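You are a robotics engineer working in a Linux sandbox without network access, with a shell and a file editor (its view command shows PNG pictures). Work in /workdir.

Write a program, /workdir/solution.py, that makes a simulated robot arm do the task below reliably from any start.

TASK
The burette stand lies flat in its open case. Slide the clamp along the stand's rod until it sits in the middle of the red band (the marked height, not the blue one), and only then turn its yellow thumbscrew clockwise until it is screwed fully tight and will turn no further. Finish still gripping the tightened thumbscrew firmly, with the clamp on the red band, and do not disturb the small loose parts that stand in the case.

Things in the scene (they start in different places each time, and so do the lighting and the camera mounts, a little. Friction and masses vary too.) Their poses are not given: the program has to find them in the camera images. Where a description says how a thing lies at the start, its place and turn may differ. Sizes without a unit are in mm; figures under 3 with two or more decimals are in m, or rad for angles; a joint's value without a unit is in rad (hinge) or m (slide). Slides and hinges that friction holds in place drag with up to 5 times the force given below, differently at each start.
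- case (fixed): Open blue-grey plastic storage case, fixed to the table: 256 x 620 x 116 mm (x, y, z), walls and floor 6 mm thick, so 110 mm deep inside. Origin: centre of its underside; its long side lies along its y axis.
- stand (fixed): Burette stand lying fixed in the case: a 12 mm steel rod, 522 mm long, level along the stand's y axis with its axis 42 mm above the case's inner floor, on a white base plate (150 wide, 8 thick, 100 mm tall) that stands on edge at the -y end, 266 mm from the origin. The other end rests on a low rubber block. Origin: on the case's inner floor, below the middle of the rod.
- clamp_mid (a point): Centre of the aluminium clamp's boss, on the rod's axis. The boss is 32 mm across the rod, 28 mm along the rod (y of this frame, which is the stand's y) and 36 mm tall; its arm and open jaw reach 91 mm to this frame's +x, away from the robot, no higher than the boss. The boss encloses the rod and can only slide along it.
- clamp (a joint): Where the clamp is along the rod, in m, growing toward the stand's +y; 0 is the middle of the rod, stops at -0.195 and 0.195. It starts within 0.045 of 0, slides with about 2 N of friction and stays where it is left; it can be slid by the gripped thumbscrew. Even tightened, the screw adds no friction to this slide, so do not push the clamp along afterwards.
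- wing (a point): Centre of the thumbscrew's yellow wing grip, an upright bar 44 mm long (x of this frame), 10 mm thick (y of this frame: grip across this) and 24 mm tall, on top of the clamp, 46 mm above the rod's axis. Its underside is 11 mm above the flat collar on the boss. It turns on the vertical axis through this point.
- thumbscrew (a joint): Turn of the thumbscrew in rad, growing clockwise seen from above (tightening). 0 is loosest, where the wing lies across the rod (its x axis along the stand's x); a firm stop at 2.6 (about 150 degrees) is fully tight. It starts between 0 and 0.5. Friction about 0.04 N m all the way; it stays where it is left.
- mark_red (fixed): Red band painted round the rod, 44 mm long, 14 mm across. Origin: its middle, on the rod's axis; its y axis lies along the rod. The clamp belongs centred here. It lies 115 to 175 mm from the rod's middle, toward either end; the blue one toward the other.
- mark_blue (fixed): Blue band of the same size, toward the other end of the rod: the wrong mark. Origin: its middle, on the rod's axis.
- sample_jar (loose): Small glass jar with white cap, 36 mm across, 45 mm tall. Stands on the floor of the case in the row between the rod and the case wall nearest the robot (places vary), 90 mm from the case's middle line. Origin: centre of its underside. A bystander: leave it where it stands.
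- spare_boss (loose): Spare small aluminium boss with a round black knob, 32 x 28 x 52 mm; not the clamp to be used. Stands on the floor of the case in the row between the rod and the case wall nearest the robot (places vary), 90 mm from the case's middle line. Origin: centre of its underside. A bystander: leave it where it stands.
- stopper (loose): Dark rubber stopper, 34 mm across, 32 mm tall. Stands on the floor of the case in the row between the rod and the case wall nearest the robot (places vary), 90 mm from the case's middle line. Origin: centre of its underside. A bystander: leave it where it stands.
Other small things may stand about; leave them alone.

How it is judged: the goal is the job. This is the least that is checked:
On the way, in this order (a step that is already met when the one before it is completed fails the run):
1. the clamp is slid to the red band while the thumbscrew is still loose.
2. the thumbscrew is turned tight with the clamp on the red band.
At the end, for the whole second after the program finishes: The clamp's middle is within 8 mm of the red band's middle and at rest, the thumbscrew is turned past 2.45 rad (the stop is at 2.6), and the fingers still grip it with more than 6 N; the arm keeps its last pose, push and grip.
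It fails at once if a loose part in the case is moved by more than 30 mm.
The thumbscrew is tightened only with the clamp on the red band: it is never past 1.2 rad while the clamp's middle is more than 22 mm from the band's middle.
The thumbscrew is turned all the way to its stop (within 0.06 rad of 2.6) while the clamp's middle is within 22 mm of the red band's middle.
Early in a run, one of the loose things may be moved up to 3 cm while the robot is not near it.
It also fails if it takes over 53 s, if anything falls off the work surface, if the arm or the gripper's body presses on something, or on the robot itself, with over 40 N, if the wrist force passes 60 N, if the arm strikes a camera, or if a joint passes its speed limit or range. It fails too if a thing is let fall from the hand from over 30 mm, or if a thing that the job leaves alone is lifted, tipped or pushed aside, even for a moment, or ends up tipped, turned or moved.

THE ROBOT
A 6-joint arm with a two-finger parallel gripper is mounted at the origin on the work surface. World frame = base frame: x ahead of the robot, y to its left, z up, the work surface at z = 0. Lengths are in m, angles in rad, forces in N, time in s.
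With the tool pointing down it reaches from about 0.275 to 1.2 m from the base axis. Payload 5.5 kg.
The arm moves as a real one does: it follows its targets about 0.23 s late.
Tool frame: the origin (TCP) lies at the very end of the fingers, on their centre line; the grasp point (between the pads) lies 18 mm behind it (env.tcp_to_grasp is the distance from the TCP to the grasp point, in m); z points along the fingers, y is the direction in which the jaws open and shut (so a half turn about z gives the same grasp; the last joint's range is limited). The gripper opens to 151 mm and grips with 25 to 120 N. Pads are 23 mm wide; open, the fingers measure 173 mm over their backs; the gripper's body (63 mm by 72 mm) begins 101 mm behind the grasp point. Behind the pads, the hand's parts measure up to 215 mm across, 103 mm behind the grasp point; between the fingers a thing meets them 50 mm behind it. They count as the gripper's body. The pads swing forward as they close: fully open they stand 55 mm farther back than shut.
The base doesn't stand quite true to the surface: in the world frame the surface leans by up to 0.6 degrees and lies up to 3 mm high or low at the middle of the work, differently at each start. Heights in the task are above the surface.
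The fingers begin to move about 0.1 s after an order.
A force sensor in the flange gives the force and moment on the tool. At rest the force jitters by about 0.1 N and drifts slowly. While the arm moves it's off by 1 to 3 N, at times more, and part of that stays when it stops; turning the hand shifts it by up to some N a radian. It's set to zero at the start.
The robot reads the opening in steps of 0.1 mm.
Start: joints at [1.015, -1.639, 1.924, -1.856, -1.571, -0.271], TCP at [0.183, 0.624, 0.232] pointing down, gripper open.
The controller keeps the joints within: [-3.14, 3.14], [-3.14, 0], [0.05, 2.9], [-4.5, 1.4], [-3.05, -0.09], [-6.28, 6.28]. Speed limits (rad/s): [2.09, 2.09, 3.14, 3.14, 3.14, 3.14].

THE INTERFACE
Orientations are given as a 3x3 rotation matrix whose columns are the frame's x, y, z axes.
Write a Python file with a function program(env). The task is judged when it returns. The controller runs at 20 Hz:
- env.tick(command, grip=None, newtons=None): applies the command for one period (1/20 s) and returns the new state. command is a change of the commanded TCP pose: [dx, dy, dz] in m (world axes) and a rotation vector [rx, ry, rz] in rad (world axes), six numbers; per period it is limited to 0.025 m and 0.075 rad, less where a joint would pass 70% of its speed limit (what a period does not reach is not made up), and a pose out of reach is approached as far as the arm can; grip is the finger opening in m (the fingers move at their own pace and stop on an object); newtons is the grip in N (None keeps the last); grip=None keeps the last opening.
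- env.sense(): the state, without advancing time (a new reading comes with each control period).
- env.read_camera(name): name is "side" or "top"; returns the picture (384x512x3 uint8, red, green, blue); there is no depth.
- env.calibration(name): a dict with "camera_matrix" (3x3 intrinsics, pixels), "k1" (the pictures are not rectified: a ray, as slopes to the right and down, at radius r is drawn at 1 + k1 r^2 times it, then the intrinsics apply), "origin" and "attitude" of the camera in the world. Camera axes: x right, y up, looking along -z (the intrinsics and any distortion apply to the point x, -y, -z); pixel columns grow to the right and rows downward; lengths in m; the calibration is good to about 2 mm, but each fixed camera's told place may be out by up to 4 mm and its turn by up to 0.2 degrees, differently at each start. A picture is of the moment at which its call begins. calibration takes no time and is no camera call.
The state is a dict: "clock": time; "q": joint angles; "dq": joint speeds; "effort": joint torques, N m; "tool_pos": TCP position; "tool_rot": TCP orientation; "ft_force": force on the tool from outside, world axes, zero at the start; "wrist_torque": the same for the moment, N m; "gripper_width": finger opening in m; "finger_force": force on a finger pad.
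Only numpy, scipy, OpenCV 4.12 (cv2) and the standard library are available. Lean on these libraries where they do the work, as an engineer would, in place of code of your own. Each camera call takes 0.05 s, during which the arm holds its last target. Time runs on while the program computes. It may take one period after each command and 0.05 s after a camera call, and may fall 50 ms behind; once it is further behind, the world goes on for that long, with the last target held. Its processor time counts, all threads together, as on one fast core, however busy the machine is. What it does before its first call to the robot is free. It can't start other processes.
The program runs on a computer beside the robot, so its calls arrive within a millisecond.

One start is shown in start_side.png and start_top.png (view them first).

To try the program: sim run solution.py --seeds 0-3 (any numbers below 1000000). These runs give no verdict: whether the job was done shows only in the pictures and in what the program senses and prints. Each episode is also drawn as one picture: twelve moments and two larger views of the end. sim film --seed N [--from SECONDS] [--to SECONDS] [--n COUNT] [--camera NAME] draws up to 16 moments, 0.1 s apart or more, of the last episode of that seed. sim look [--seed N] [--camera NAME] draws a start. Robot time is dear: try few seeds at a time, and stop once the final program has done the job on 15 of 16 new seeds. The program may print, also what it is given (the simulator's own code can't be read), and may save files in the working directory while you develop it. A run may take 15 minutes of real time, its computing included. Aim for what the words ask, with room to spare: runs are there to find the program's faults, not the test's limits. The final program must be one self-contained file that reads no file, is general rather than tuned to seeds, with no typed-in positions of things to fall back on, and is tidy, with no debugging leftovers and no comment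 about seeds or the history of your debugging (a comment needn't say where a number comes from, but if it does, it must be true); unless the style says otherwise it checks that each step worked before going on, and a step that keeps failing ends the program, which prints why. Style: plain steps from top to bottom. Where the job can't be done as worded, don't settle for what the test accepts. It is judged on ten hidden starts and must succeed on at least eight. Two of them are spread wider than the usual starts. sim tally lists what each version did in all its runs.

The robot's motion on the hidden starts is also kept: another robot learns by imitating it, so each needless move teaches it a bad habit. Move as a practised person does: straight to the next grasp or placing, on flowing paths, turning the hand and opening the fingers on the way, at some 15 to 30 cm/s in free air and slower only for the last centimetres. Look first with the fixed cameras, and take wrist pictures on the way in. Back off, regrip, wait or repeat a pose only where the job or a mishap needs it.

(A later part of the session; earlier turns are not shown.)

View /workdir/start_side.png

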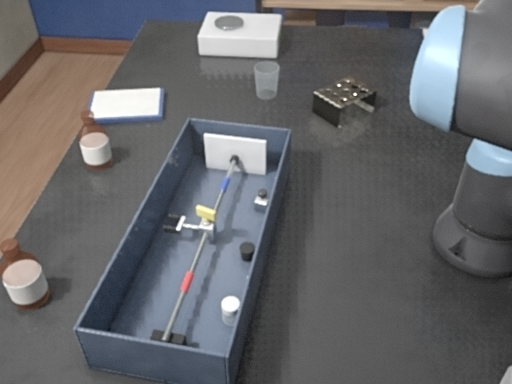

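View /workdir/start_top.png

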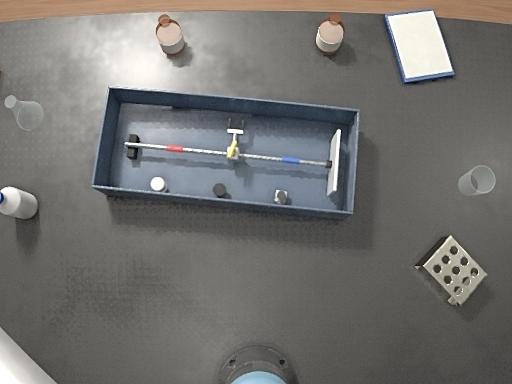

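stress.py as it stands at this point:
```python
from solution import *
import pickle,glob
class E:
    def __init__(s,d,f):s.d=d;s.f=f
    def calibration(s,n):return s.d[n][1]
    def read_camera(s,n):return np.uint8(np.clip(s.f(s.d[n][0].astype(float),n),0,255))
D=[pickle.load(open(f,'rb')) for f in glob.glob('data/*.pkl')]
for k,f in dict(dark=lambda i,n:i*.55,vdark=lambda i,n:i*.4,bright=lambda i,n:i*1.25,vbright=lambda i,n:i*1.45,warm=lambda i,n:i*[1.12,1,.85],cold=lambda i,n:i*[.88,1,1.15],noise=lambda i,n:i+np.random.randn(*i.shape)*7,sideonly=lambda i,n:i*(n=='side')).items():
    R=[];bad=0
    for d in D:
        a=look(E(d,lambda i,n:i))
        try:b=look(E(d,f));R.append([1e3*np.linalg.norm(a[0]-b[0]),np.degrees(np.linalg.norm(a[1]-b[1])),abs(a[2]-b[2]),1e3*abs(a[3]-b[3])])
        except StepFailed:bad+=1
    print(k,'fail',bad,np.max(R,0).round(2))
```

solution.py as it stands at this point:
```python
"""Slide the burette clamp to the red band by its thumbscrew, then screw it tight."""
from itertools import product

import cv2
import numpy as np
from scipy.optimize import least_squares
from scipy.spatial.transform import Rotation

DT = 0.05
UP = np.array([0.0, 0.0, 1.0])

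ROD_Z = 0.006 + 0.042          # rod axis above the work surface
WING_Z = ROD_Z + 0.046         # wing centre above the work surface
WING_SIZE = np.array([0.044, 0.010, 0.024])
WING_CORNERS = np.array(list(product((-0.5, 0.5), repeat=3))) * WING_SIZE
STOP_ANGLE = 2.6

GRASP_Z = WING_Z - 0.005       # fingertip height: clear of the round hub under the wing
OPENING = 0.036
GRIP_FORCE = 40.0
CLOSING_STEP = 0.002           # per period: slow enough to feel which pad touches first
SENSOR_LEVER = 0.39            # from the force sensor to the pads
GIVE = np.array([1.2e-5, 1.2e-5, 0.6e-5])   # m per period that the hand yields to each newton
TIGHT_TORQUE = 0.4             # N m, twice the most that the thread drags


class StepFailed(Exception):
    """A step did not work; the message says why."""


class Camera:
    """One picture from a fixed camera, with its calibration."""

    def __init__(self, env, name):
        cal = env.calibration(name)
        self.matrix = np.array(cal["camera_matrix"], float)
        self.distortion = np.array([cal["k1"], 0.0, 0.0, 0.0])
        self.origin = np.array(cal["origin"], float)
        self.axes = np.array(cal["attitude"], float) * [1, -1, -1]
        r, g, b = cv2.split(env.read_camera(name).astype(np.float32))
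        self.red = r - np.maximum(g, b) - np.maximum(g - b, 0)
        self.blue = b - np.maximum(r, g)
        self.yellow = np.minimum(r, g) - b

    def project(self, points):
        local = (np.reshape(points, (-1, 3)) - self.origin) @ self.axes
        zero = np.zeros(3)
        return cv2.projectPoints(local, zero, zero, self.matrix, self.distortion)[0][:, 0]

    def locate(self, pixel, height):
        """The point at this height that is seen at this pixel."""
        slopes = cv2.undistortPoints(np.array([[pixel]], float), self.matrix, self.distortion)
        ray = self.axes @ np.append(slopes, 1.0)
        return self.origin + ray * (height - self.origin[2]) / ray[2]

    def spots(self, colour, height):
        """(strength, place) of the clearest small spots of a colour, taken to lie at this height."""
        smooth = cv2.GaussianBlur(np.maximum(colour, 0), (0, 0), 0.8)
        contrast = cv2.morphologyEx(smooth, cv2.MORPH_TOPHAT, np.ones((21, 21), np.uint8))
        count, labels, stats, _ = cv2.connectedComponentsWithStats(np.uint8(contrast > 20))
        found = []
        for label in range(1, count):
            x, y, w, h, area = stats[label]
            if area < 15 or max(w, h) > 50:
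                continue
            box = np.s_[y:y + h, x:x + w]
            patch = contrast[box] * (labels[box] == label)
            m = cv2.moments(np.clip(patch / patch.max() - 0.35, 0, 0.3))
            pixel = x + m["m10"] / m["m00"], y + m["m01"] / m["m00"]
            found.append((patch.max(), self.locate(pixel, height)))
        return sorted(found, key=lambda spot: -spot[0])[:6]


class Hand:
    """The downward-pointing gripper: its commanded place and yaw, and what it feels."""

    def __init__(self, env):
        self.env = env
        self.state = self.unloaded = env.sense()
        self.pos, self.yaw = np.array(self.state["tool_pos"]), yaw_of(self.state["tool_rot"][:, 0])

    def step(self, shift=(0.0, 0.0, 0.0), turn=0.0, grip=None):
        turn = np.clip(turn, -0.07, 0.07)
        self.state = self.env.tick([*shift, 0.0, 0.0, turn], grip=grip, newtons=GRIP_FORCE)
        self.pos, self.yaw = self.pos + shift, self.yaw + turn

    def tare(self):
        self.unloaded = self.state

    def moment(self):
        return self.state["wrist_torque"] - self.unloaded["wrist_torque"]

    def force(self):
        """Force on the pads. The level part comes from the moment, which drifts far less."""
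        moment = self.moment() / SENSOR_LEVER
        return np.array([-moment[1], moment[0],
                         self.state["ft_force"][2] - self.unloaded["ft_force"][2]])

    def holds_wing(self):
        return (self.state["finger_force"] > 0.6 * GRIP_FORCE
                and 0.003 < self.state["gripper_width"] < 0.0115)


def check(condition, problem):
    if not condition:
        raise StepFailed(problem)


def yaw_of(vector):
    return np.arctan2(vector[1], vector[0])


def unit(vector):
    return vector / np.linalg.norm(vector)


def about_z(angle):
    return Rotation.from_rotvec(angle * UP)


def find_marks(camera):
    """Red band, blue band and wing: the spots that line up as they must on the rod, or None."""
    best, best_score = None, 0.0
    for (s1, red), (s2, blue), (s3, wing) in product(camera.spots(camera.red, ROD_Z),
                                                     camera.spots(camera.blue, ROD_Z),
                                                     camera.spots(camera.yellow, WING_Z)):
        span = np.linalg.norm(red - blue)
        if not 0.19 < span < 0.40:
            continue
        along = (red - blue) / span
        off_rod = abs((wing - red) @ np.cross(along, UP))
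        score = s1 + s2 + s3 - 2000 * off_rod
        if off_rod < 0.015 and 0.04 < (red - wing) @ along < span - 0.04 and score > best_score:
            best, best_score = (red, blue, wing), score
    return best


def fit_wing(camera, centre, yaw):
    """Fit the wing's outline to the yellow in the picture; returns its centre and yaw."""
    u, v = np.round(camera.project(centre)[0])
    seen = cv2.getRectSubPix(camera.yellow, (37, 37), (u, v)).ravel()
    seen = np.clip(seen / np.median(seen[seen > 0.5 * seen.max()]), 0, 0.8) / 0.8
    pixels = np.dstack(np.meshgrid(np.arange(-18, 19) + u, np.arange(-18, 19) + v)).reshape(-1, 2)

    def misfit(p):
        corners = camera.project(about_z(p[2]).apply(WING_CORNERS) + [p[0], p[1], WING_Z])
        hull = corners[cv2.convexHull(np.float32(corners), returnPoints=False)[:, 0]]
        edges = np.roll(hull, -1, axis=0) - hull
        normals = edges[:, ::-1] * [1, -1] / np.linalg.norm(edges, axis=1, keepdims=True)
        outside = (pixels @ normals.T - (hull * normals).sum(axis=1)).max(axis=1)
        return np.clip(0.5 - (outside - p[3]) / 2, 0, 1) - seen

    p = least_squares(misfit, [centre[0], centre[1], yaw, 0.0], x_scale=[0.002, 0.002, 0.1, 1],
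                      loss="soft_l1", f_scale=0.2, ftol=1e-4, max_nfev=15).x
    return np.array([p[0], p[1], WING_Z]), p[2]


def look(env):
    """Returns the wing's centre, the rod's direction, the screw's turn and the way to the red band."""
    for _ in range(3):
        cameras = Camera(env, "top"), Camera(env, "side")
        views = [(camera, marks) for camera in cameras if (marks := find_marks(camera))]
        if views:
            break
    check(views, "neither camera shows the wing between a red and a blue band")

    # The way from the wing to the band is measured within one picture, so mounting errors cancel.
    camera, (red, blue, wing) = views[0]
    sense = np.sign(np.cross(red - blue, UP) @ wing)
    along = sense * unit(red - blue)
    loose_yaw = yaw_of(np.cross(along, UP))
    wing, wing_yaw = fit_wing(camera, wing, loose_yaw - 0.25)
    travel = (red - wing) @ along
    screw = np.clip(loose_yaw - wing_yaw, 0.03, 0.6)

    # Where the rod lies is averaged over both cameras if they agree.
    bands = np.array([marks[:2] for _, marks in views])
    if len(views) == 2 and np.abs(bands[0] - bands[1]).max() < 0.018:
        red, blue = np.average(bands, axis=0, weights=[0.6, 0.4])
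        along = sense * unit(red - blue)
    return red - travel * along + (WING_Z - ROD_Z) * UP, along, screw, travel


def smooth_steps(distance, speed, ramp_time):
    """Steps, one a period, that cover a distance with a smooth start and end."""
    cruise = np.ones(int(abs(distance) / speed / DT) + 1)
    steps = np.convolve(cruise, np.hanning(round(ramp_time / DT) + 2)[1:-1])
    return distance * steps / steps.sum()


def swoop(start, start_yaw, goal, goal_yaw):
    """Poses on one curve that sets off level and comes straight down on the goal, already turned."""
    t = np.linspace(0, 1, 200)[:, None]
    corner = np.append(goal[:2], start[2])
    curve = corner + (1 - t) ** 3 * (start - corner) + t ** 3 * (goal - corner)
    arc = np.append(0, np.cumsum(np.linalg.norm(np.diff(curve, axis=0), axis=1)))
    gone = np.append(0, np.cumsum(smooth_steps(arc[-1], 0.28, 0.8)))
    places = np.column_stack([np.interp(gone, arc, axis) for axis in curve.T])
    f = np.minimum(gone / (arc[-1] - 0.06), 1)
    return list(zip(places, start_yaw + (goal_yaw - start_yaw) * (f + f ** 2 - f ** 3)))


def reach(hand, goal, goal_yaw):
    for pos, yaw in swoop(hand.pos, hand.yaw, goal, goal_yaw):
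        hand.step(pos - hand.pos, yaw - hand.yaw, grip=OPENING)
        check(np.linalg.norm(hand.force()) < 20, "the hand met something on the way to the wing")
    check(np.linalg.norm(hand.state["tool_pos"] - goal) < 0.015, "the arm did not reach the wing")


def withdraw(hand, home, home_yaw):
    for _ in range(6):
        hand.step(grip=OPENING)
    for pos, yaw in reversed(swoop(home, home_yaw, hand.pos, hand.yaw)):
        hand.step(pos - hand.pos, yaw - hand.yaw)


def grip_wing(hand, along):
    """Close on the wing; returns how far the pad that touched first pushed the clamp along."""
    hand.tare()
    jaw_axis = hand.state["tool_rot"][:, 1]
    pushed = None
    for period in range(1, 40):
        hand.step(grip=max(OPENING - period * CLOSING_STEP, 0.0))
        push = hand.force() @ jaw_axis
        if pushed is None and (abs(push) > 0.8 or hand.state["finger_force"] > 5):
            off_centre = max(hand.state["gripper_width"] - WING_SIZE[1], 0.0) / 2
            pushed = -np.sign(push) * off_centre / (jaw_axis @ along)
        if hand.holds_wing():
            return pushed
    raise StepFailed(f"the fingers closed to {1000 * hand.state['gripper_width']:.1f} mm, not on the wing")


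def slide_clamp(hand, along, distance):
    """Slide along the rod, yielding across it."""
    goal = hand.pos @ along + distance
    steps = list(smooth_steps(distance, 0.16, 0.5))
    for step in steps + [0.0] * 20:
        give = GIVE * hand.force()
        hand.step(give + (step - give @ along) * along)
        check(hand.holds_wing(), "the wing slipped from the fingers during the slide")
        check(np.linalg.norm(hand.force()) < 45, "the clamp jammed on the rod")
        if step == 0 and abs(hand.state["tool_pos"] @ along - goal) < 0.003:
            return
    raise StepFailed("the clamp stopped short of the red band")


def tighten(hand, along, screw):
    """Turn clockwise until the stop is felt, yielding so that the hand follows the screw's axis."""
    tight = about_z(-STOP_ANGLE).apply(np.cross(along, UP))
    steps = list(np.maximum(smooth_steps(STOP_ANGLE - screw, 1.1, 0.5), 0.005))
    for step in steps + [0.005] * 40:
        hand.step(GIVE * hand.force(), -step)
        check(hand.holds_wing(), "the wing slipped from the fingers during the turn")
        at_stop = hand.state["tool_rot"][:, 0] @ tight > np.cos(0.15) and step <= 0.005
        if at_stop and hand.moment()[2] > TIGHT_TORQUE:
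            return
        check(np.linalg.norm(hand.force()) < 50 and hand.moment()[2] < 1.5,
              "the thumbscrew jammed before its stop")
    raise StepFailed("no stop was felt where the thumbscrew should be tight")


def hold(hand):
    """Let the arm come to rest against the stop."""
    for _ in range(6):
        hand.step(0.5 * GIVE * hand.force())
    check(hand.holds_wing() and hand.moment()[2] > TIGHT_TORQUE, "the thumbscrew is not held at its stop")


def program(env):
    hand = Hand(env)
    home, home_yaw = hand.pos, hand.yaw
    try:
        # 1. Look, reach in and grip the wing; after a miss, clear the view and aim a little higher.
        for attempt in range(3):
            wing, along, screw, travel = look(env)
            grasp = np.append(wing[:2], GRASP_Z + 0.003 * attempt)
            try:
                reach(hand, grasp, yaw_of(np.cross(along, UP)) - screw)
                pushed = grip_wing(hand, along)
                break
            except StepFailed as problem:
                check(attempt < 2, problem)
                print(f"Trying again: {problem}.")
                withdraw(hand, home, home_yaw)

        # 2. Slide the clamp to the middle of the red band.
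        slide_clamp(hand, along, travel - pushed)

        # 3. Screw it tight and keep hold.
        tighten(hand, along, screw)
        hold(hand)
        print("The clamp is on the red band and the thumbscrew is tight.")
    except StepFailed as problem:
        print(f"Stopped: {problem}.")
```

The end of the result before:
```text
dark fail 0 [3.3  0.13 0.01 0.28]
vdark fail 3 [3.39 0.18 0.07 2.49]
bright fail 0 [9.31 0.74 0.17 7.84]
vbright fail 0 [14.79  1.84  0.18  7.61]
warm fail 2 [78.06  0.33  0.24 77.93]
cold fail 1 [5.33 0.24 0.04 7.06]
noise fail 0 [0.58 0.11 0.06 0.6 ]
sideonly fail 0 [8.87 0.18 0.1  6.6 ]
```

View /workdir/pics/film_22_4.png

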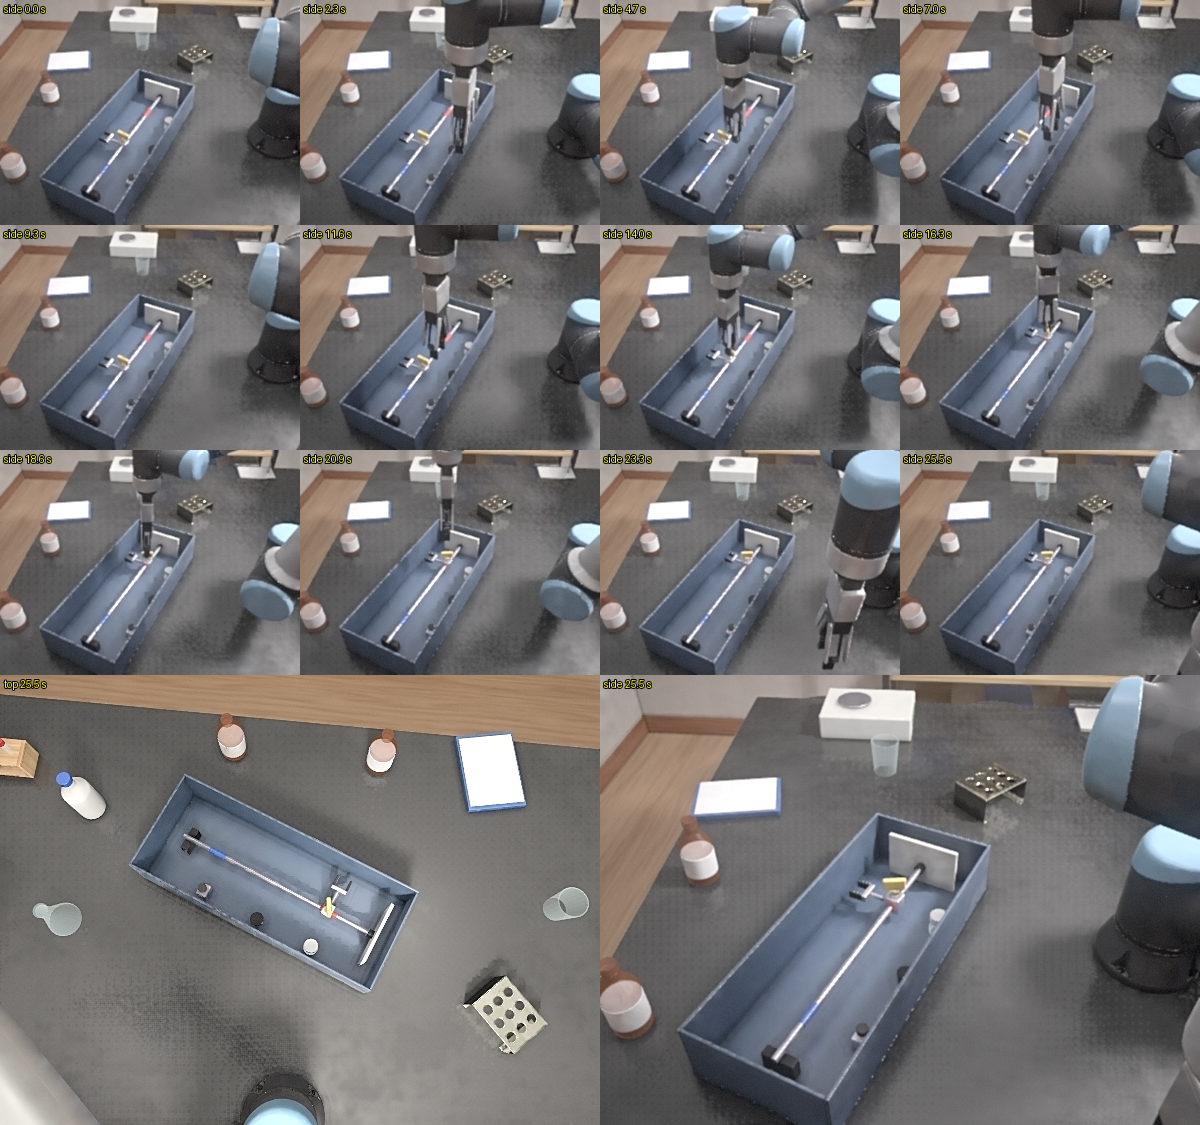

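```bash
cd /workdir; cp solution.py prev.py; python3 - <<'E'
s=open('solution.py').read()
def rep(a,b):
    global s
    assert s.count(a)==1,a
    s=s.replace(a,b)
rep('''        r, g, b = cv2.split(env.read_camera(name).astype(np.float32))
''','''        picture = env.read_camera(name).astype(np.float32)
        sample = picture[::8, ::8].reshape(-1, 3) + 1
        cast = np.median(sample / sample[:, 1:2], axis=0)   # most of the view is grey bench
        r, g, b = cv2.split(np.minimum(picture * (cast.max() / cast), 255))
''')
rep('''        count, labels, stats, _ = cv2.connectedComponentsWithStats(np.uint8(contrast > 20))
''','''        floor = np.maximum(0.35 * cv2.dilate(contrast, np.ones((21, 21), np.uint8)), 12)
        count, labels, stats, _ = cv2.connectedComponentsWithStats(np.uint8(contrast > floor))
''')
open('solution.py','w').write(s)
E
cat >> stress.py <<'E'
import prev,time
for d in D:
    e=E(d,lambda i,n:i);t=time.time();a=look(e);t=time.time()-t;b=prev.look(e);print((1e3*(a[0]-b[0])).round(1),round(a[2]-b[2],3),round(1e3*(a[3]-b[3]),1),round(t,3))
E
python3 stress.py
```

```text
dark fail 0 [0.18 0.02 0.01 0.18]
vdark fail 0 [0.23 0.05 0.01 0.21]
bright fail 0 [9.55 0.83 0.09 7.93]
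Traceback (most recent call last):
  File "/workdir/stress.py", line 12, in <module>
    try:b=look(E(d,f));R.append([1e3*np.linalg.norm(a[0]-b[0]),np.degrees(np.linalg.norm(a[1]-b[1])),abs(a[2]-b[2]),1e3*abs(a[3]-b[3])])
          ~~~~^^^^^^^^
  File "/workdir/solution.py", line 166, in look
    views = [(camera, marks) for camera in cameras if (marks := find_marks(camera))]
                                                                ~~~~~~~~~~^^^^^^^^
  File "/workdir/solution.py", line 129, in find_marks
    camera.spots(camera.blue, ROD_Z),
    ~~~~~~~~~~~~^^^^^^^^^^^^^^^^^^^^
  File "/workdir/solution.py", line 73, in spots
    pixel = x + m["m10"] / m["m00"], y + m["m01"] / m["m00"]
                ~~~~~~~~~^~~~~~~~~~
ZeroDivisionError: float division by zero
```

```bash
cd /workdir; python3 - <<'E'
s=open('solution.py').read()
def rep(a,b):
    global s
    assert s.count(a)==1,a
    s=s.replace(a,b)
rep('''            m = cv2.moments(np.clip(patch / patch.max() - 0.35, 0, 0.3))
            pixel = x + m["m10"] / m["m00"], y + m["m01"] / m["m00"]
            found.append((patch.max(), self.locate(pixel, height)))
''','''            row, column = center_of_mass(np.clip(patch / patch.max() - 0.35, 0, 0.3))
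            found.append((patch.max(), self.locate((x + column, y + row), height)))
''')
rep('from scipy.optimize','from scipy.ndimage import center_of_mass\nfrom scipy.optimize')
open('solution.py','w').write(s)
t=open('stress.py').read()
t=t.replace("np.max(R,0).round(2))","np.max(R,0).round(2),np.array(R)[:,3].round(1))")
t+='''
o=[]
for d in D:
    e=E(d,lambda i,n:i*1.25);c=Camera(e,'top');a=look(E(d,lambda i,n:i));u,v=c.project(a[0])[0].round();print(find_marks(c) is not None,end=' ')
    o.append(np.vstack([cv2.resize(cv2.getRectSubPix(im,(41,41),(u,v)),None,fx=4,fy=4,interpolation=0) for im in(e.read_camera('top')[...,::-1].copy(),np.dstack([np.uint8(np.clip(c.yellow*2+60,0,255))]*3))]))
cv2.imwrite('z.png',np.hstack(o))
'''
open('stress.py','w').write(t)
E
python3 stress.py
```

View /workdir/z.png

```text
dark fail 0 [0.18 0.02 0.01 0.18] [0.  0.  0.2 0.  0.1 0.1 0.  0.  0.1 0.1 0.  0.1]
vdark fail 0 [0.23 0.05 0.01 0.21] [0.  0.  0.2 0.  0.  0.  0.  0.1 0.1 0.2 0.  0. ]
bright fail 0 [9.55 0.83 0.09 7.93] [3.9 0.5 0.2 3.8 1.6 2.6 3.8 7.9 1.7 0.4 0.1 4.1]
vbright fail 0 [4.6920e+02 2.0410e+01 3.7000e-01 2.1955e+02] [  8.7   5.6   5.    5.4   4.5   5.7   6.5 219.5   4.7   6.1   2.3   4.8]
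warm fail 0 [2.77 0.06 0.11 2.87] [0.1 0.1 0.  0.1 0.1 0.5 0.2 1.  0.  0.  0.1 2.9]
cold fail 0 [2.66 0.11 0.05 2.86] [0.1 0.1 0.  0.1 0.1 0.4 0.1 1.5 0.  0.1 0.  2.9]
noise fail 0 [0.49 0.11 0.06 0.78] [0.1 0.4 0.1 0.4 0.8 0.4 0.  0.3 0.1 0.1 0.6 0.2]
sideonly fail 0 [9.02 0.19 0.11 6.71] [4.1 4.2 6.4 5.6 6.7 2.5 4.1 3.5 5.9 2.2 5.1 3. ]
[ 0.   0.1 -0. ] 0.001 -0.1 0.045
[ 0.1  0.1 -0. ] 0.015 -0.1 0.04
[0.  0.1 0. ] 0.004 -0.1 0.043
[0.  0.1 0. ] 0.001 -0.1 0.037
[ 0.  -0.2 -0. ] 0.01 0.1 0.039
[0. 0. 0.] 0.004 0.0 0.036
[-0.  0. -0.] 0.0 -0.0 0.039
[-0.1 -0.1 -0. ] -0.016 0.1 0.05
[ 0. -0. -0.] 0.003 0.0 0.04
[0.  0.2 0. ] 0.01 -0.2 0.048
[-0. -0.  0.] -0.006 0.0 0.04
[-0. -0.  0.] 0.002 0.0 0.037
True True True True True True True True True True True True
```

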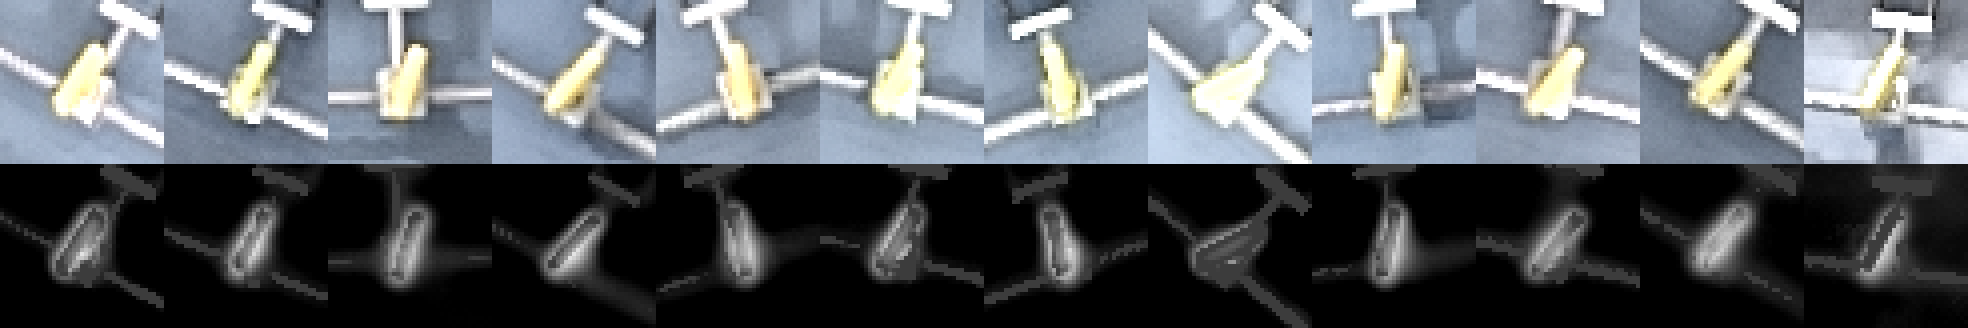

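```bash
cd /workdir; sim run solution.py --seeds 100-107 | grep -v printed | sed 's/(forces.*limit)//'; cat > ends.py <<'E'
import cv2,glob,sys,numpy as np
o=[cv2.resize(cv2.imread(glob.glob(f'pics/film_*_{s}.png')[0])[675:],None,fx=.8,fy=.8,interpolation=cv2.INTER_AREA) for s in range(int(sys.argv[1]),int(sys.argv[1])+8)]
cv2.imwrite('z.png',np.vstack([np.hstack(o[i:i+2]) for i in range(0,8,2)]))
E
python3 ends.py 100
```

View /workdir/z.png

```text
seed 100: ran (10.85 s)
  peaks : {'wrist_N': 8.65, 'joint_speed': 0.34}
    The clamp is on the red band and the thumbscrew is tight.
seed 101: ran (10.2 s)
  peaks : {'wrist_N': 11.28, 'joint_speed': 0.34}
    The clamp is on the red band and the thumbscrew is tight.
seed 102: ran (10.35 s)
  peaks : {'wrist_N': 12.66, 'joint_speed': 0.34}
    The clamp is on the red band and the thumbscrew is tight.
seed 103: ran (11.1 s)
  peaks : {'wrist_N': 23.7, 'joint_speed': 0.34}
    The clamp is on the red band and the thumbscrew is tight.
seed 104: ran (10.6 s)
  peaks : {'wrist_N': 16.38, 'joint_speed': 0.34}
    The clamp is on the red band and the thumbscrew is tight.
seed 105: ran (9.85 s)
  peaks : {'wrist_N': 14.16, 'joint_speed': 0.34}
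    The clamp is on the red band and the thumbscrew is tight.
seed 106: ran (11.1 s)
  peaks : {'wrist_N': 10.79, 'joint_speed': 0.34}
    The clamp is on the red band and the thumbscrew is tight.
seed 107: ran (10.7 s)
  peaks : {'wrist_N': 10.39, 'joint_speed': 0.35}
    The clamp is on the red band and the thumbscrew is tight.
seed 100 drawn, picture: /workdir/pics/film_30_100.png
seed 101 drawn, picture: /workdir/pics/film_30_101.png
seed 102 drawn, picture: /workdir/pics/film_30_102.png
seed 103 drawn, picture: /workdir/pics/film_30_103.png
seed 104 drawn, picture: /workdir/pics/film_30_104.png
seed 105 drawn, picture: /workdir/pics/film_30_105.png
seed 106 drawn, picture: /workdir/pics/film_30_106.png
seed 107 drawn, picture: /workdir/pics/film_30_107.png
8 run
```

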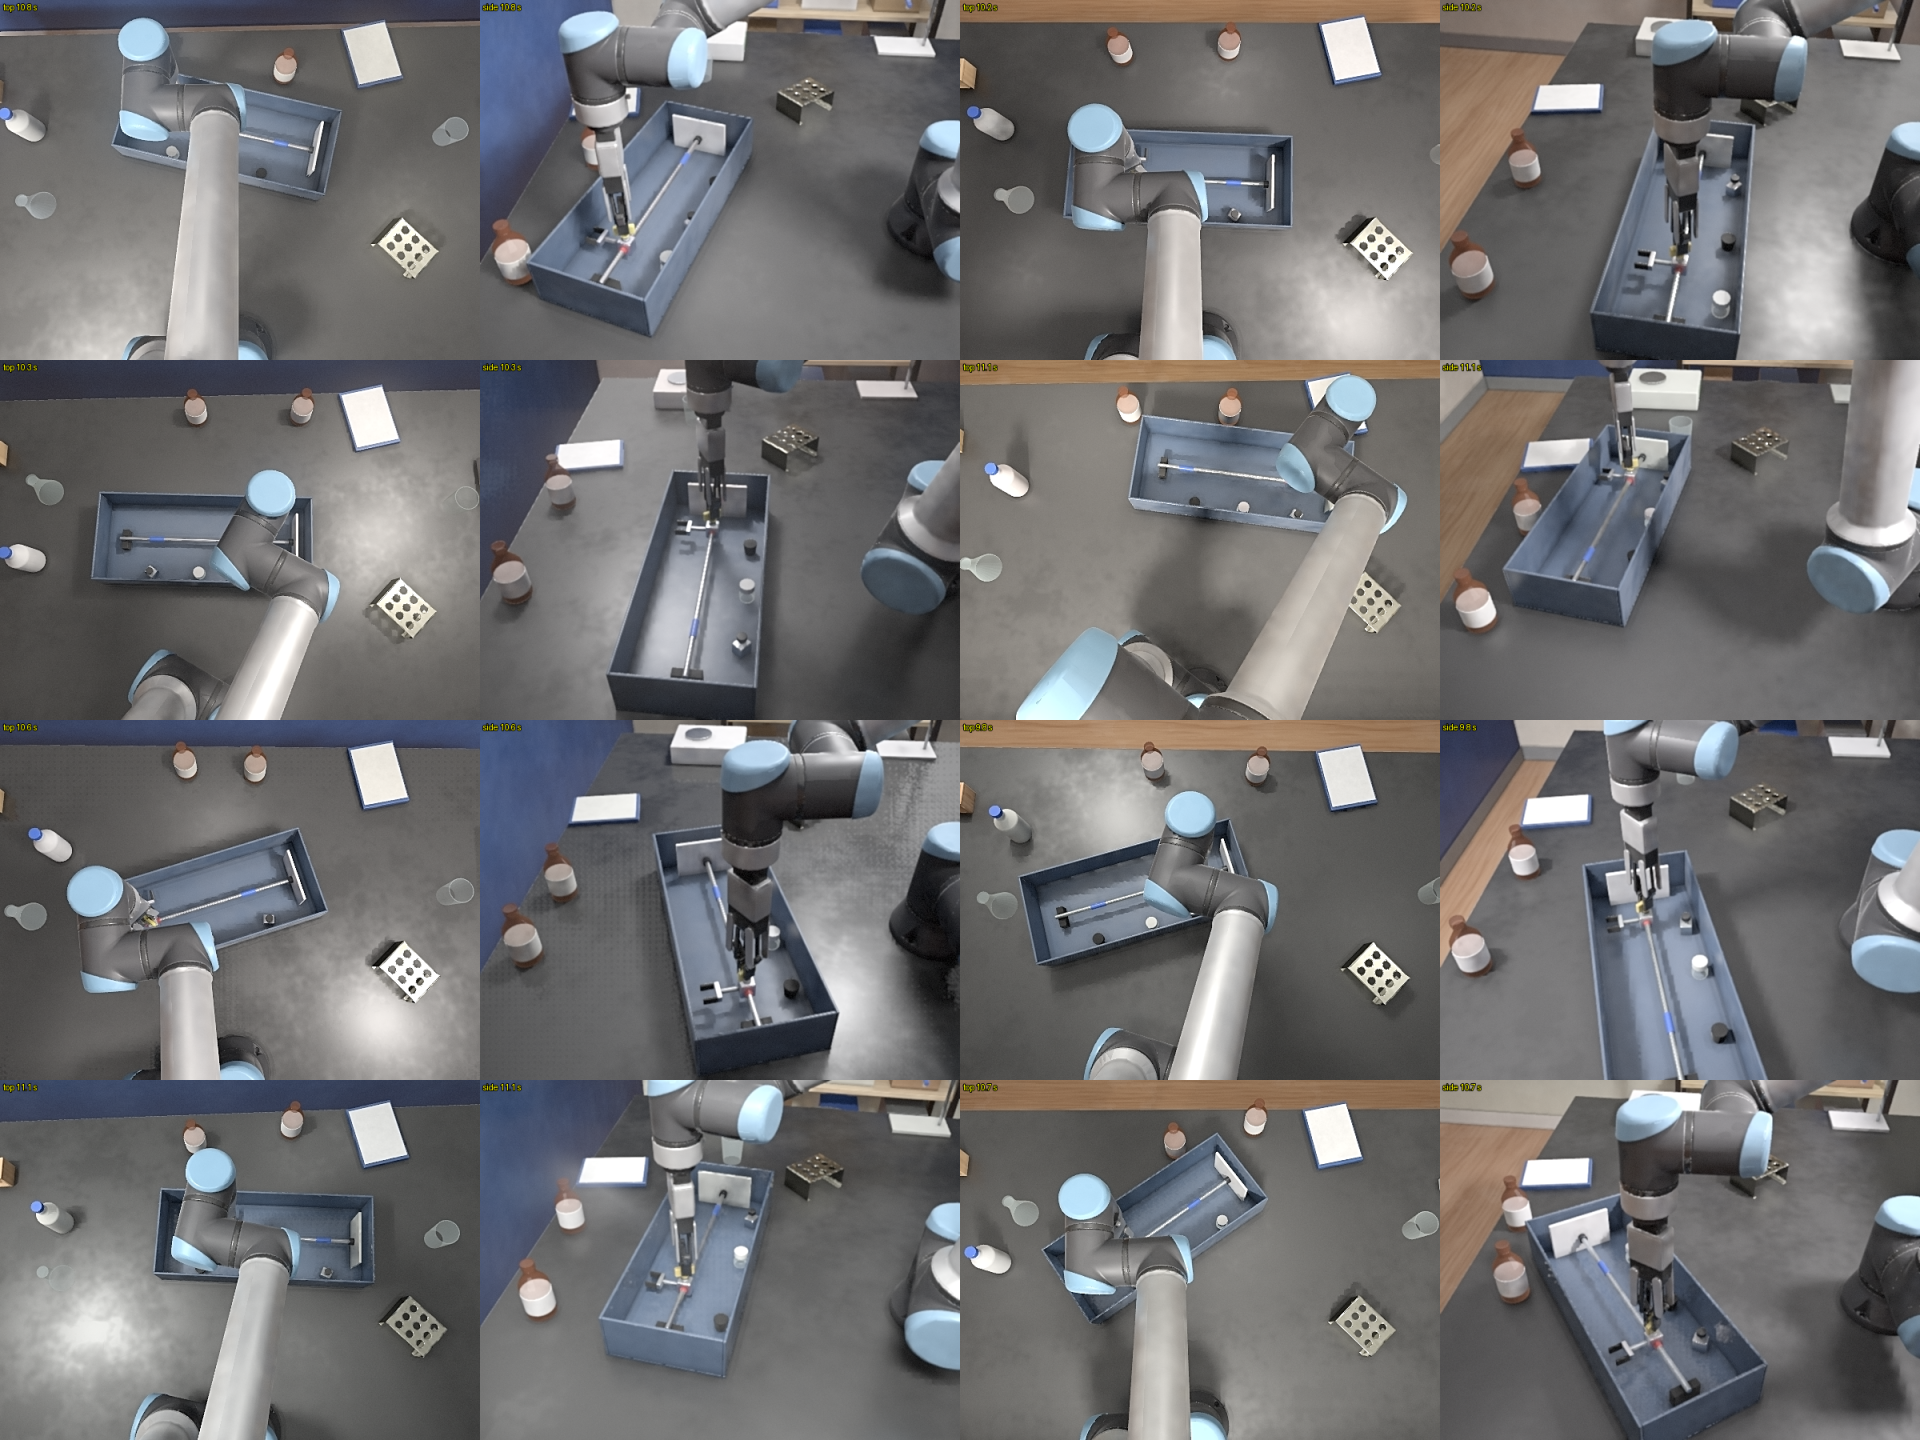

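```bash
cd /workdir; sim run solution.py --seeds 108-115 | grep -v -e printed -e drawn | sed 's/(forces.*limit)//'; python3 ends.py 108; sim tally; cat solution.py
```

View /workdir/z.png

```text
seed 108: ran (10.75 s)
  peaks : {'wrist_N': 12.98, 'joint_speed': 0.35}
    The clamp is on the red band and the thumbscrew is tight.
seed 109: ran (10.55 s)
  peaks : {'wrist_N': 15.08, 'joint_speed': 0.35}
    The clamp is on the red band and the thumbscrew is tight.
seed 110: ran (10.3 s)
  peaks : {'wrist_N': 27.08, 'joint_speed': 0.35}
    The clamp is on the red band and the thumbscrew is tight.
seed 111: ran (11.1 s)
  peaks : {'wrist_N': 17.42, 'joint_speed': 0.34}
    The clamp is on the red band and the thumbscrew is tight.
seed 112: ran (9.95 s)
  peaks : {'wrist_N': 10.04, 'joint_speed': 0.34}
    The clamp is on the red band and the thumbscrew is tight.
seed 113: ran (11.0 s)
  peaks : {'wrist_N': 14.77, 'joint_speed': 0.34}
    The clamp is on the red band and the thumbscrew is tight.
seed 114: ran (11.15 s)
  peaks : {'wrist_N': 11.32, 'joint_speed': 0.34}
    The clamp is on the red band and the thumbscrew is tight.
seed 115: ran (10.05 s)
  peaks : {'wrist_N': 13.05, 'joint_speed': 0.35}
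    The clamp is on the red band and the thumbscrew is tight.
8 run
version 1, grab.py: 2 runs, on seeds 0-1; peak wrist force 0 N, highest fall 0 mm, largest shift of a thing to be left alone 0 mm
version 2, grab.py: 10 runs, on seeds 2-11; peak wrist force 0 N, highest fall 0 mm, largest shift of a thing to be left alone 0 mm
version 3, dev.py: 2 runs, on seeds 0-1; peak wrist force 25 N, highest fall 0 mm, largest shift of a thing to be left alone 0 mm
version 4, dev.py: 4 runs, on seeds 0-3; peak wrist force 19 N, highest fall 0 mm, largest shift of a thing to be left alone 0 mm
version 5, dev.py: 3 runs, on seeds 6-7,11; peak wrist force 11 N, highest fall 0 mm, largest shift of a thing to be left alone 0 mm
version 6, miss.py: 1 runs, on seeds 4; peak wrist force 14 N, highest fall 0 mm, largest shift of a thing to be left alone 0 mm
version 7, solution.py as it stands: 16 runs, on seeds 100-115; peak wrist force 27 N, highest fall 0 mm, largest shift of a thing to be left alone 0 mm
"""Slide the burette clamp to the red band by its thumbscrew, then screw it tight."""
from itertools import product

import cv2
import numpy as np
from scipy.ndimage import center_of_mass
from scipy.optimize import least_squares
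from scipy.spatial.transform import Rotation

DT = 0.05
UP = np.array([0.0, 0.0, 1.0])

ROD_Z = 0.006 + 0.042          # rod axis above the work surface
WING_Z = ROD_Z + 0.046         # wing centre above the work surface
WING_SIZE = np.array([0.044, 0.010, 0.024])
WING_CORNERS = np.array(list(product((-0.5, 0.5), repeat=3))) * WING_SIZE
STOP_ANGLE = 2.6

GRASP_Z = WING_Z - 0.005       # fingertip height: clear of the round hub under the wing
OPENING = 0.036
GRIP_FORCE = 40.0
CLOSING_STEP = 0.002           # per period: slow enough to feel which pad touches first
SENSOR_LEVER = 0.39            # from the force sensor to the pads
GIVE = np.array([1.2e-5, 1.2e-5, 0.6e-5])   # m per period that the hand yields to each newton
TIGHT_TORQUE = 0.4             # N m, twice the most that the thread drags


class StepFailed(Exception):
    """A step did not work; the message says why."""


class Camera:
    """One picture from a fixed camera, with its calibration."""

    def __init__(self, env, name):
        cal = env.calibration(name)
        self.matrix = np.array(cal["camera_matrix"], float)
        self.distortion = np.array([cal["k1"], 0.0, 0.0, 0.0])
        self.origin = np.array(cal["origin"], float)
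        self.axes = np.array(cal["attitude"], float) * [1, -1, -1]
        picture = env.read_camera(name).astype(np.float32)
        sample = picture[::8, ::8].reshape(-1, 3) + 1
        cast = np.median(sample / sample[:, 1:2], axis=0)   # most of the view is grey bench
        r, g, b = cv2.split(np.minimum(picture * (cast.max() / cast), 255))
        self.red = r - np.maximum(g, b) - np.maximum(g - b, 0)
        self.blue = b - np.maximum(r, g)
        self.yellow = np.minimum(r, g) - b

    def project(self, points):
        local = (np.reshape(points, (-1, 3)) - self.origin) @ self.axes
        zero = np.zeros(3)
        return cv2.projectPoints(local, zero, zero, self.matrix, self.distortion)[0][:, 0]

    def locate(self, pixel, height):
        """The point at this height that is seen at this pixel."""
        slopes = cv2.undistortPoints(np.array([[pixel]], float), self.matrix, self.distortion)
        ray = self.axes @ np.append(slopes, 1.0)
        return self.origin + ray * (height - self.origin[2]) / ray[2]

    def spots(self, colour, height):
        """(strength, place) of the clearest small spots of a colour, taken to lie at this height."""
        smooth = cv2.GaussianBlur(np.maximum(colour, 0), (0, 0), 0.8)
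        contrast = cv2.morphologyEx(smooth, cv2.MORPH_TOPHAT, np.ones((21, 21), np.uint8))
        floor = np.maximum(0.35 * cv2.dilate(contrast, np.ones((21, 21), np.uint8)), 12)
        count, labels, stats, _ = cv2.connectedComponentsWithStats(np.uint8(contrast > floor))
        found = []
        for label in range(1, count):
            x, y, w, h, area = stats[label]
            if area < 15 or max(w, h) > 50:
                continue
            box = np.s_[y:y + h, x:x + w]
            patch = contrast[box] * (labels[box] == label)
            row, column = center_of_mass(np.clip(patch / patch.max() - 0.35, 0, 0.3))
            found.append((patch.max(), self.locate((x + column, y + row), height)))
        return sorted(found, key=lambda spot: -spot[0])[:6]


class Hand:
    """The downward-pointing gripper: its commanded place and yaw, and what it feels."""

    def __init__(self, env):
        self.env = env
        self.state = self.unloaded = env.sense()
        self.pos, self.yaw = np.array(self.state["tool_pos"]), yaw_of(self.state["tool_rot"][:, 0])

    def step(self, shift=(0.0, 0.0, 0.0), turn=0.0, grip=None):
        turn = np.clip(turn, -0.07, 0.07)
        self.state = self.env.tick([*shift, 0.0, 0.0, turn], grip=grip, newtons=GRIP_FORCE)
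        self.pos, self.yaw = self.pos + shift, self.yaw + turn

    def tare(self):
        self.unloaded = self.state

    def moment(self):
        return self.state["wrist_torque"] - self.unloaded["wrist_torque"]

    def force(self):
        """Force on the pads. The level part comes from the moment, which drifts far less."""
        moment = self.moment() / SENSOR_LEVER
        return np.array([-moment[1], moment[0],
                         self.state["ft_force"][2] - self.unloaded["ft_force"][2]])

    def holds_wing(self):
        return (self.state["finger_force"] > 0.6 * GRIP_FORCE
                and 0.003 < self.state["gripper_width"] < 0.0115)


def check(condition, problem):
    if not condition:
        raise StepFailed(problem)


def yaw_of(vector):
    return np.arctan2(vector[1], vector[0])


def unit(vector):
    return vector / np.linalg.norm(vector)


def about_z(angle):
    return Rotation.from_rotvec(angle * UP)


def find_marks(camera):
    """Red band, blue band and wing: the spots that line up as they must on the rod, or None."""
    best, best_score = None, 0.0
    for (s1, red), (s2, blue), (s3, wing) in product(camera.spots(camera.red, ROD_Z),
                                                     camera.spots(camera.blue, ROD_Z),
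                                                     camera.spots(camera.yellow, WING_Z)):
        span = np.linalg.norm(red - blue)
        if not 0.19 < span < 0.40:
            continue
        along = (red - blue) / span
        off_rod = abs((wing - red) @ np.cross(along, UP))
        score = s1 + s2 + s3 - 2000 * off_rod
        if off_rod < 0.015 and 0.04 < (red - wing) @ along < span - 0.04 and score > best_score:
            best, best_score = (red, blue, wing), score
    return best


def fit_wing(camera, centre, yaw):
    """Fit the wing's outline to the yellow in the picture; returns its centre and yaw."""
    u, v = np.round(camera.project(centre)[0])
    seen = cv2.getRectSubPix(camera.yellow, (37, 37), (u, v)).ravel()
    seen = np.clip(seen / np.median(seen[seen > 0.5 * seen.max()]), 0, 0.8) / 0.8
    pixels = np.dstack(np.meshgrid(np.arange(-18, 19) + u, np.arange(-18, 19) + v)).reshape(-1, 2)

    def misfit(p):
        corners = camera.project(about_z(p[2]).apply(WING_CORNERS) + [p[0], p[1], WING_Z])
        hull = corners[cv2.convexHull(np.float32(corners), returnPoints=False)[:, 0]]
        edges = np.roll(hull, -1, axis=0) - hull
        normals = edges[:, ::-1] * [1, -1] / np.linalg.norm(edges, axis=1, keepdims=True)
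        outside = (pixels @ normals.T - (hull * normals).sum(axis=1)).max(axis=1)
        return np.clip(0.5 - (outside - p[3]) / 2, 0, 1) - seen

    p = least_squares(misfit, [centre[0], centre[1], yaw, 0.0], x_scale=[0.002, 0.002, 0.1, 1],
                      loss="soft_l1", f_scale=0.2, ftol=1e-4, max_nfev=15).x
    return np.array([p[0], p[1], WING_Z]), p[2]


def look(env):
    """Returns the wing's centre, the rod's direction, the screw's turn and the way to the red band."""
    for _ in range(3):
        cameras = Camera(env, "top"), Camera(env, "side")
        views = [(camera, marks) for camera in cameras if (marks := find_marks(camera))]
        if views:
            break
    check(views, "neither camera shows the wing between a red and a blue band")

    # The way from the wing to the band is measured within one picture, so mounting errors cancel.
    camera, (red, blue, wing) = views[0]
    sense = np.sign(np.cross(red - blue, UP) @ wing)
    along = sense * unit(red - blue)
    loose_yaw = yaw_of(np.cross(along, UP))
    wing, wing_yaw = fit_wing(camera, wing, loose_yaw - 0.25)
    travel = (red - wing) @ along
    screw = np.clip(loose_yaw - wing_yaw, 0.03, 0.6)

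    # Where the rod lies is averaged over both cameras if they agree.
    bands = np.array([marks[:2] for _, marks in views])
    if len(views) == 2 and np.abs(bands[0] - bands[1]).max() < 0.018:
        red, blue = np.average(bands, axis=0, weights=[0.6, 0.4])
        along = sense * unit(red - blue)
    return red - travel * along + (WING_Z - ROD_Z) * UP, along, screw, travel


def smooth_steps(distance, speed, ramp_time):
    """Steps, one a period, that cover a distance with a smooth start and end."""
    cruise = np.ones(int(abs(distance) / speed / DT) + 1)
    steps = np.convolve(cruise, np.hanning(round(ramp_time / DT) + 2)[1:-1])
    return distance * steps / steps.sum()


def swoop(start, start_yaw, goal, goal_yaw):
    """Poses on one curve that sets off level and comes straight down on the goal, already turned."""
    t = np.linspace(0, 1, 200)[:, None]
    corner = np.append(goal[:2], start[2])
    curve = corner + (1 - t) ** 3 * (start - corner) + t ** 3 * (goal - corner)
    arc = np.append(0, np.cumsum(np.linalg.norm(np.diff(curve, axis=0), axis=1)))
    gone = np.append(0, np.cumsum(smooth_steps(arc[-1], 0.28, 0.8)))
    places = np.column_stack([np.interp(gone, arc, axis) for axis in curve.T])
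    f = np.minimum(gone / (arc[-1] - 0.06), 1)
    return list(zip(places, start_yaw + (goal_yaw - start_yaw) * (f + f ** 2 - f ** 3)))


def reach(hand, goal, goal_yaw):
    for pos, yaw in swoop(hand.pos, hand.yaw, goal, goal_yaw):
        hand.step(pos - hand.pos, yaw - hand.yaw, grip=OPENING)
        check(np.linalg.norm(hand.force()) < 20, "the hand met something on the way to the wing")
    check(np.linalg.norm(hand.state["tool_pos"] - goal) < 0.015, "the arm did not reach the wing")


def withdraw(hand, home, home_yaw):
    for _ in range(6):
        hand.step(grip=OPENING)
    for pos, yaw in reversed(swoop(home, home_yaw, hand.pos, hand.yaw)):
        hand.step(pos - hand.pos, yaw - hand.yaw)


def grip_wing(hand, along):
    """Close on the wing; returns how far the pad that touched first pushed the clamp along."""
    hand.tare()
    jaw_axis = hand.state["tool_rot"][:, 1]
    pushed = None
    for period in range(1, 40):
        hand.step(grip=max(OPENING - period * CLOSING_STEP, 0.0))
        push = hand.force() @ jaw_axis
        if pushed is None and (abs(push) > 0.8 or hand.state["finger_force"] > 5):
            off_centre = max(hand.state["gripper_width"] - WING_SIZE[1], 0.0) / 2
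            pushed = -np.sign(push) * off_centre / (jaw_axis @ along)
        if hand.holds_wing():
            return pushed
    raise StepFailed(f"the fingers closed to {1000 * hand.state['gripper_width']:.1f} mm, not on the wing")


def slide_clamp(hand, along, distance):
    """Slide along the rod, yielding across it."""
    goal = hand.pos @ along + distance
    steps = list(smooth_steps(distance, 0.16, 0.5))
    for step in steps + [0.0] * 20:
        give = GIVE * hand.force()
        hand.step(give + (step - give @ along) * along)
        check(hand.holds_wing(), "the wing slipped from the fingers during the slide")
        check(np.linalg.norm(hand.force()) < 45, "the clamp jammed on the rod")
        if step == 0 and abs(hand.state["tool_pos"] @ along - goal) < 0.003:
            return
    raise StepFailed("the clamp stopped short of the red band")


def tighten(hand, along, screw):
    """Turn clockwise until the stop is felt, yielding so that the hand follows the screw's axis."""
    tight = about_z(-STOP_ANGLE).apply(np.cross(along, UP))
    steps = list(np.maximum(smooth_steps(STOP_ANGLE - screw, 1.1, 0.5), 0.005))
    for step in steps + [0.005] * 40:
        hand.step(GIVE * hand.force(), -step)
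        check(hand.holds_wing(), "the wing slipped from the fingers during the turn")
        at_stop = hand.state["tool_rot"][:, 0] @ tight > np.cos(0.15) and step <= 0.005
        if at_stop and hand.moment()[2] > TIGHT_TORQUE:
            return
        check(np.linalg.norm(hand.force()) < 50 and hand.moment()[2] < 1.5,
              "the thumbscrew jammed before its stop")
    raise StepFailed("no stop was felt where the thumbscrew should be tight")


def hold(hand):
    """Let the arm come to rest against the stop."""
    for _ in range(6):
        hand.step(0.5 * GIVE * hand.force())
    check(hand.holds_wing() and hand.moment()[2] > TIGHT_TORQUE, "the thumbscrew is not held at its stop")


def program(env):
    hand = Hand(env)
    home, home_yaw = hand.pos, hand.yaw
    try:
        # 1. Look, reach in and grip the wing; after a miss, clear the view and aim a little higher.
        for attempt in range(3):
            wing, along, screw, travel = look(env)
            grasp = np.append(wing[:2], GRASP_Z + 0.003 * attempt)
            try:
                reach(hand, grasp, yaw_of(np.cross(along, UP)) - screw)
                pushed = grip_wing(hand, along)
                break
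            except StepFailed as problem:
                check(attempt < 2, problem)
                print(f"Trying again: {problem}.")
                withdraw(hand, home, home_yaw)

        # 2. Slide the clamp to the middle of the red band.
        slide_clamp(hand, along, travel - pushed)

        # 3. Screw it tight and keep hold.
        tighten(hand, along, screw)
        hold(hand)
        print("The clamp is on the red band and the thumbscrew is tight.")
    except StepFailed as problem:
        print(f"Stopped: {problem}.")
```

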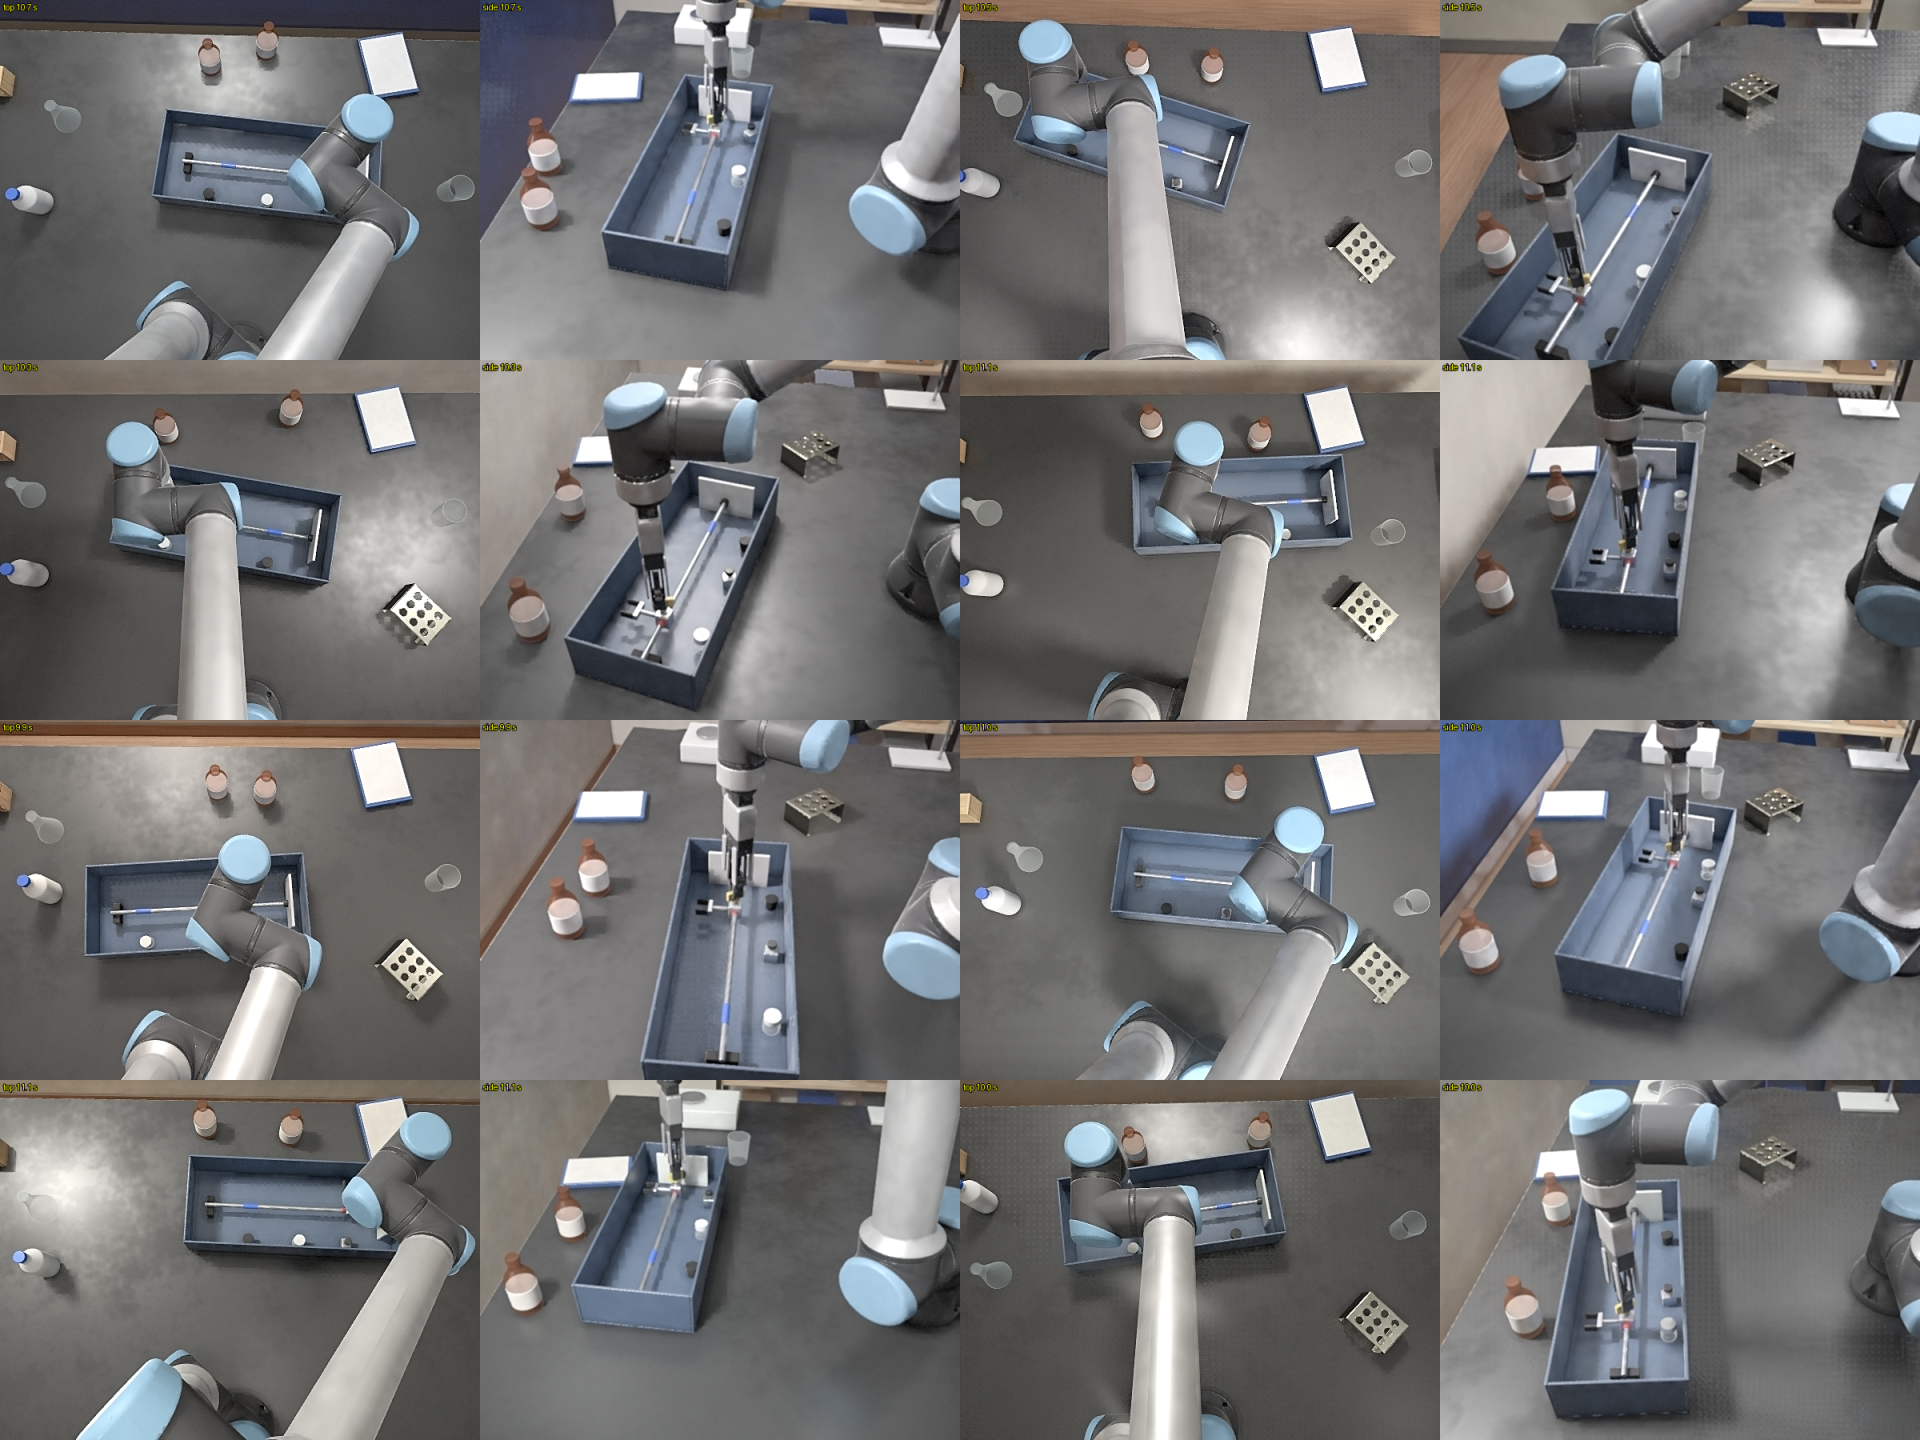

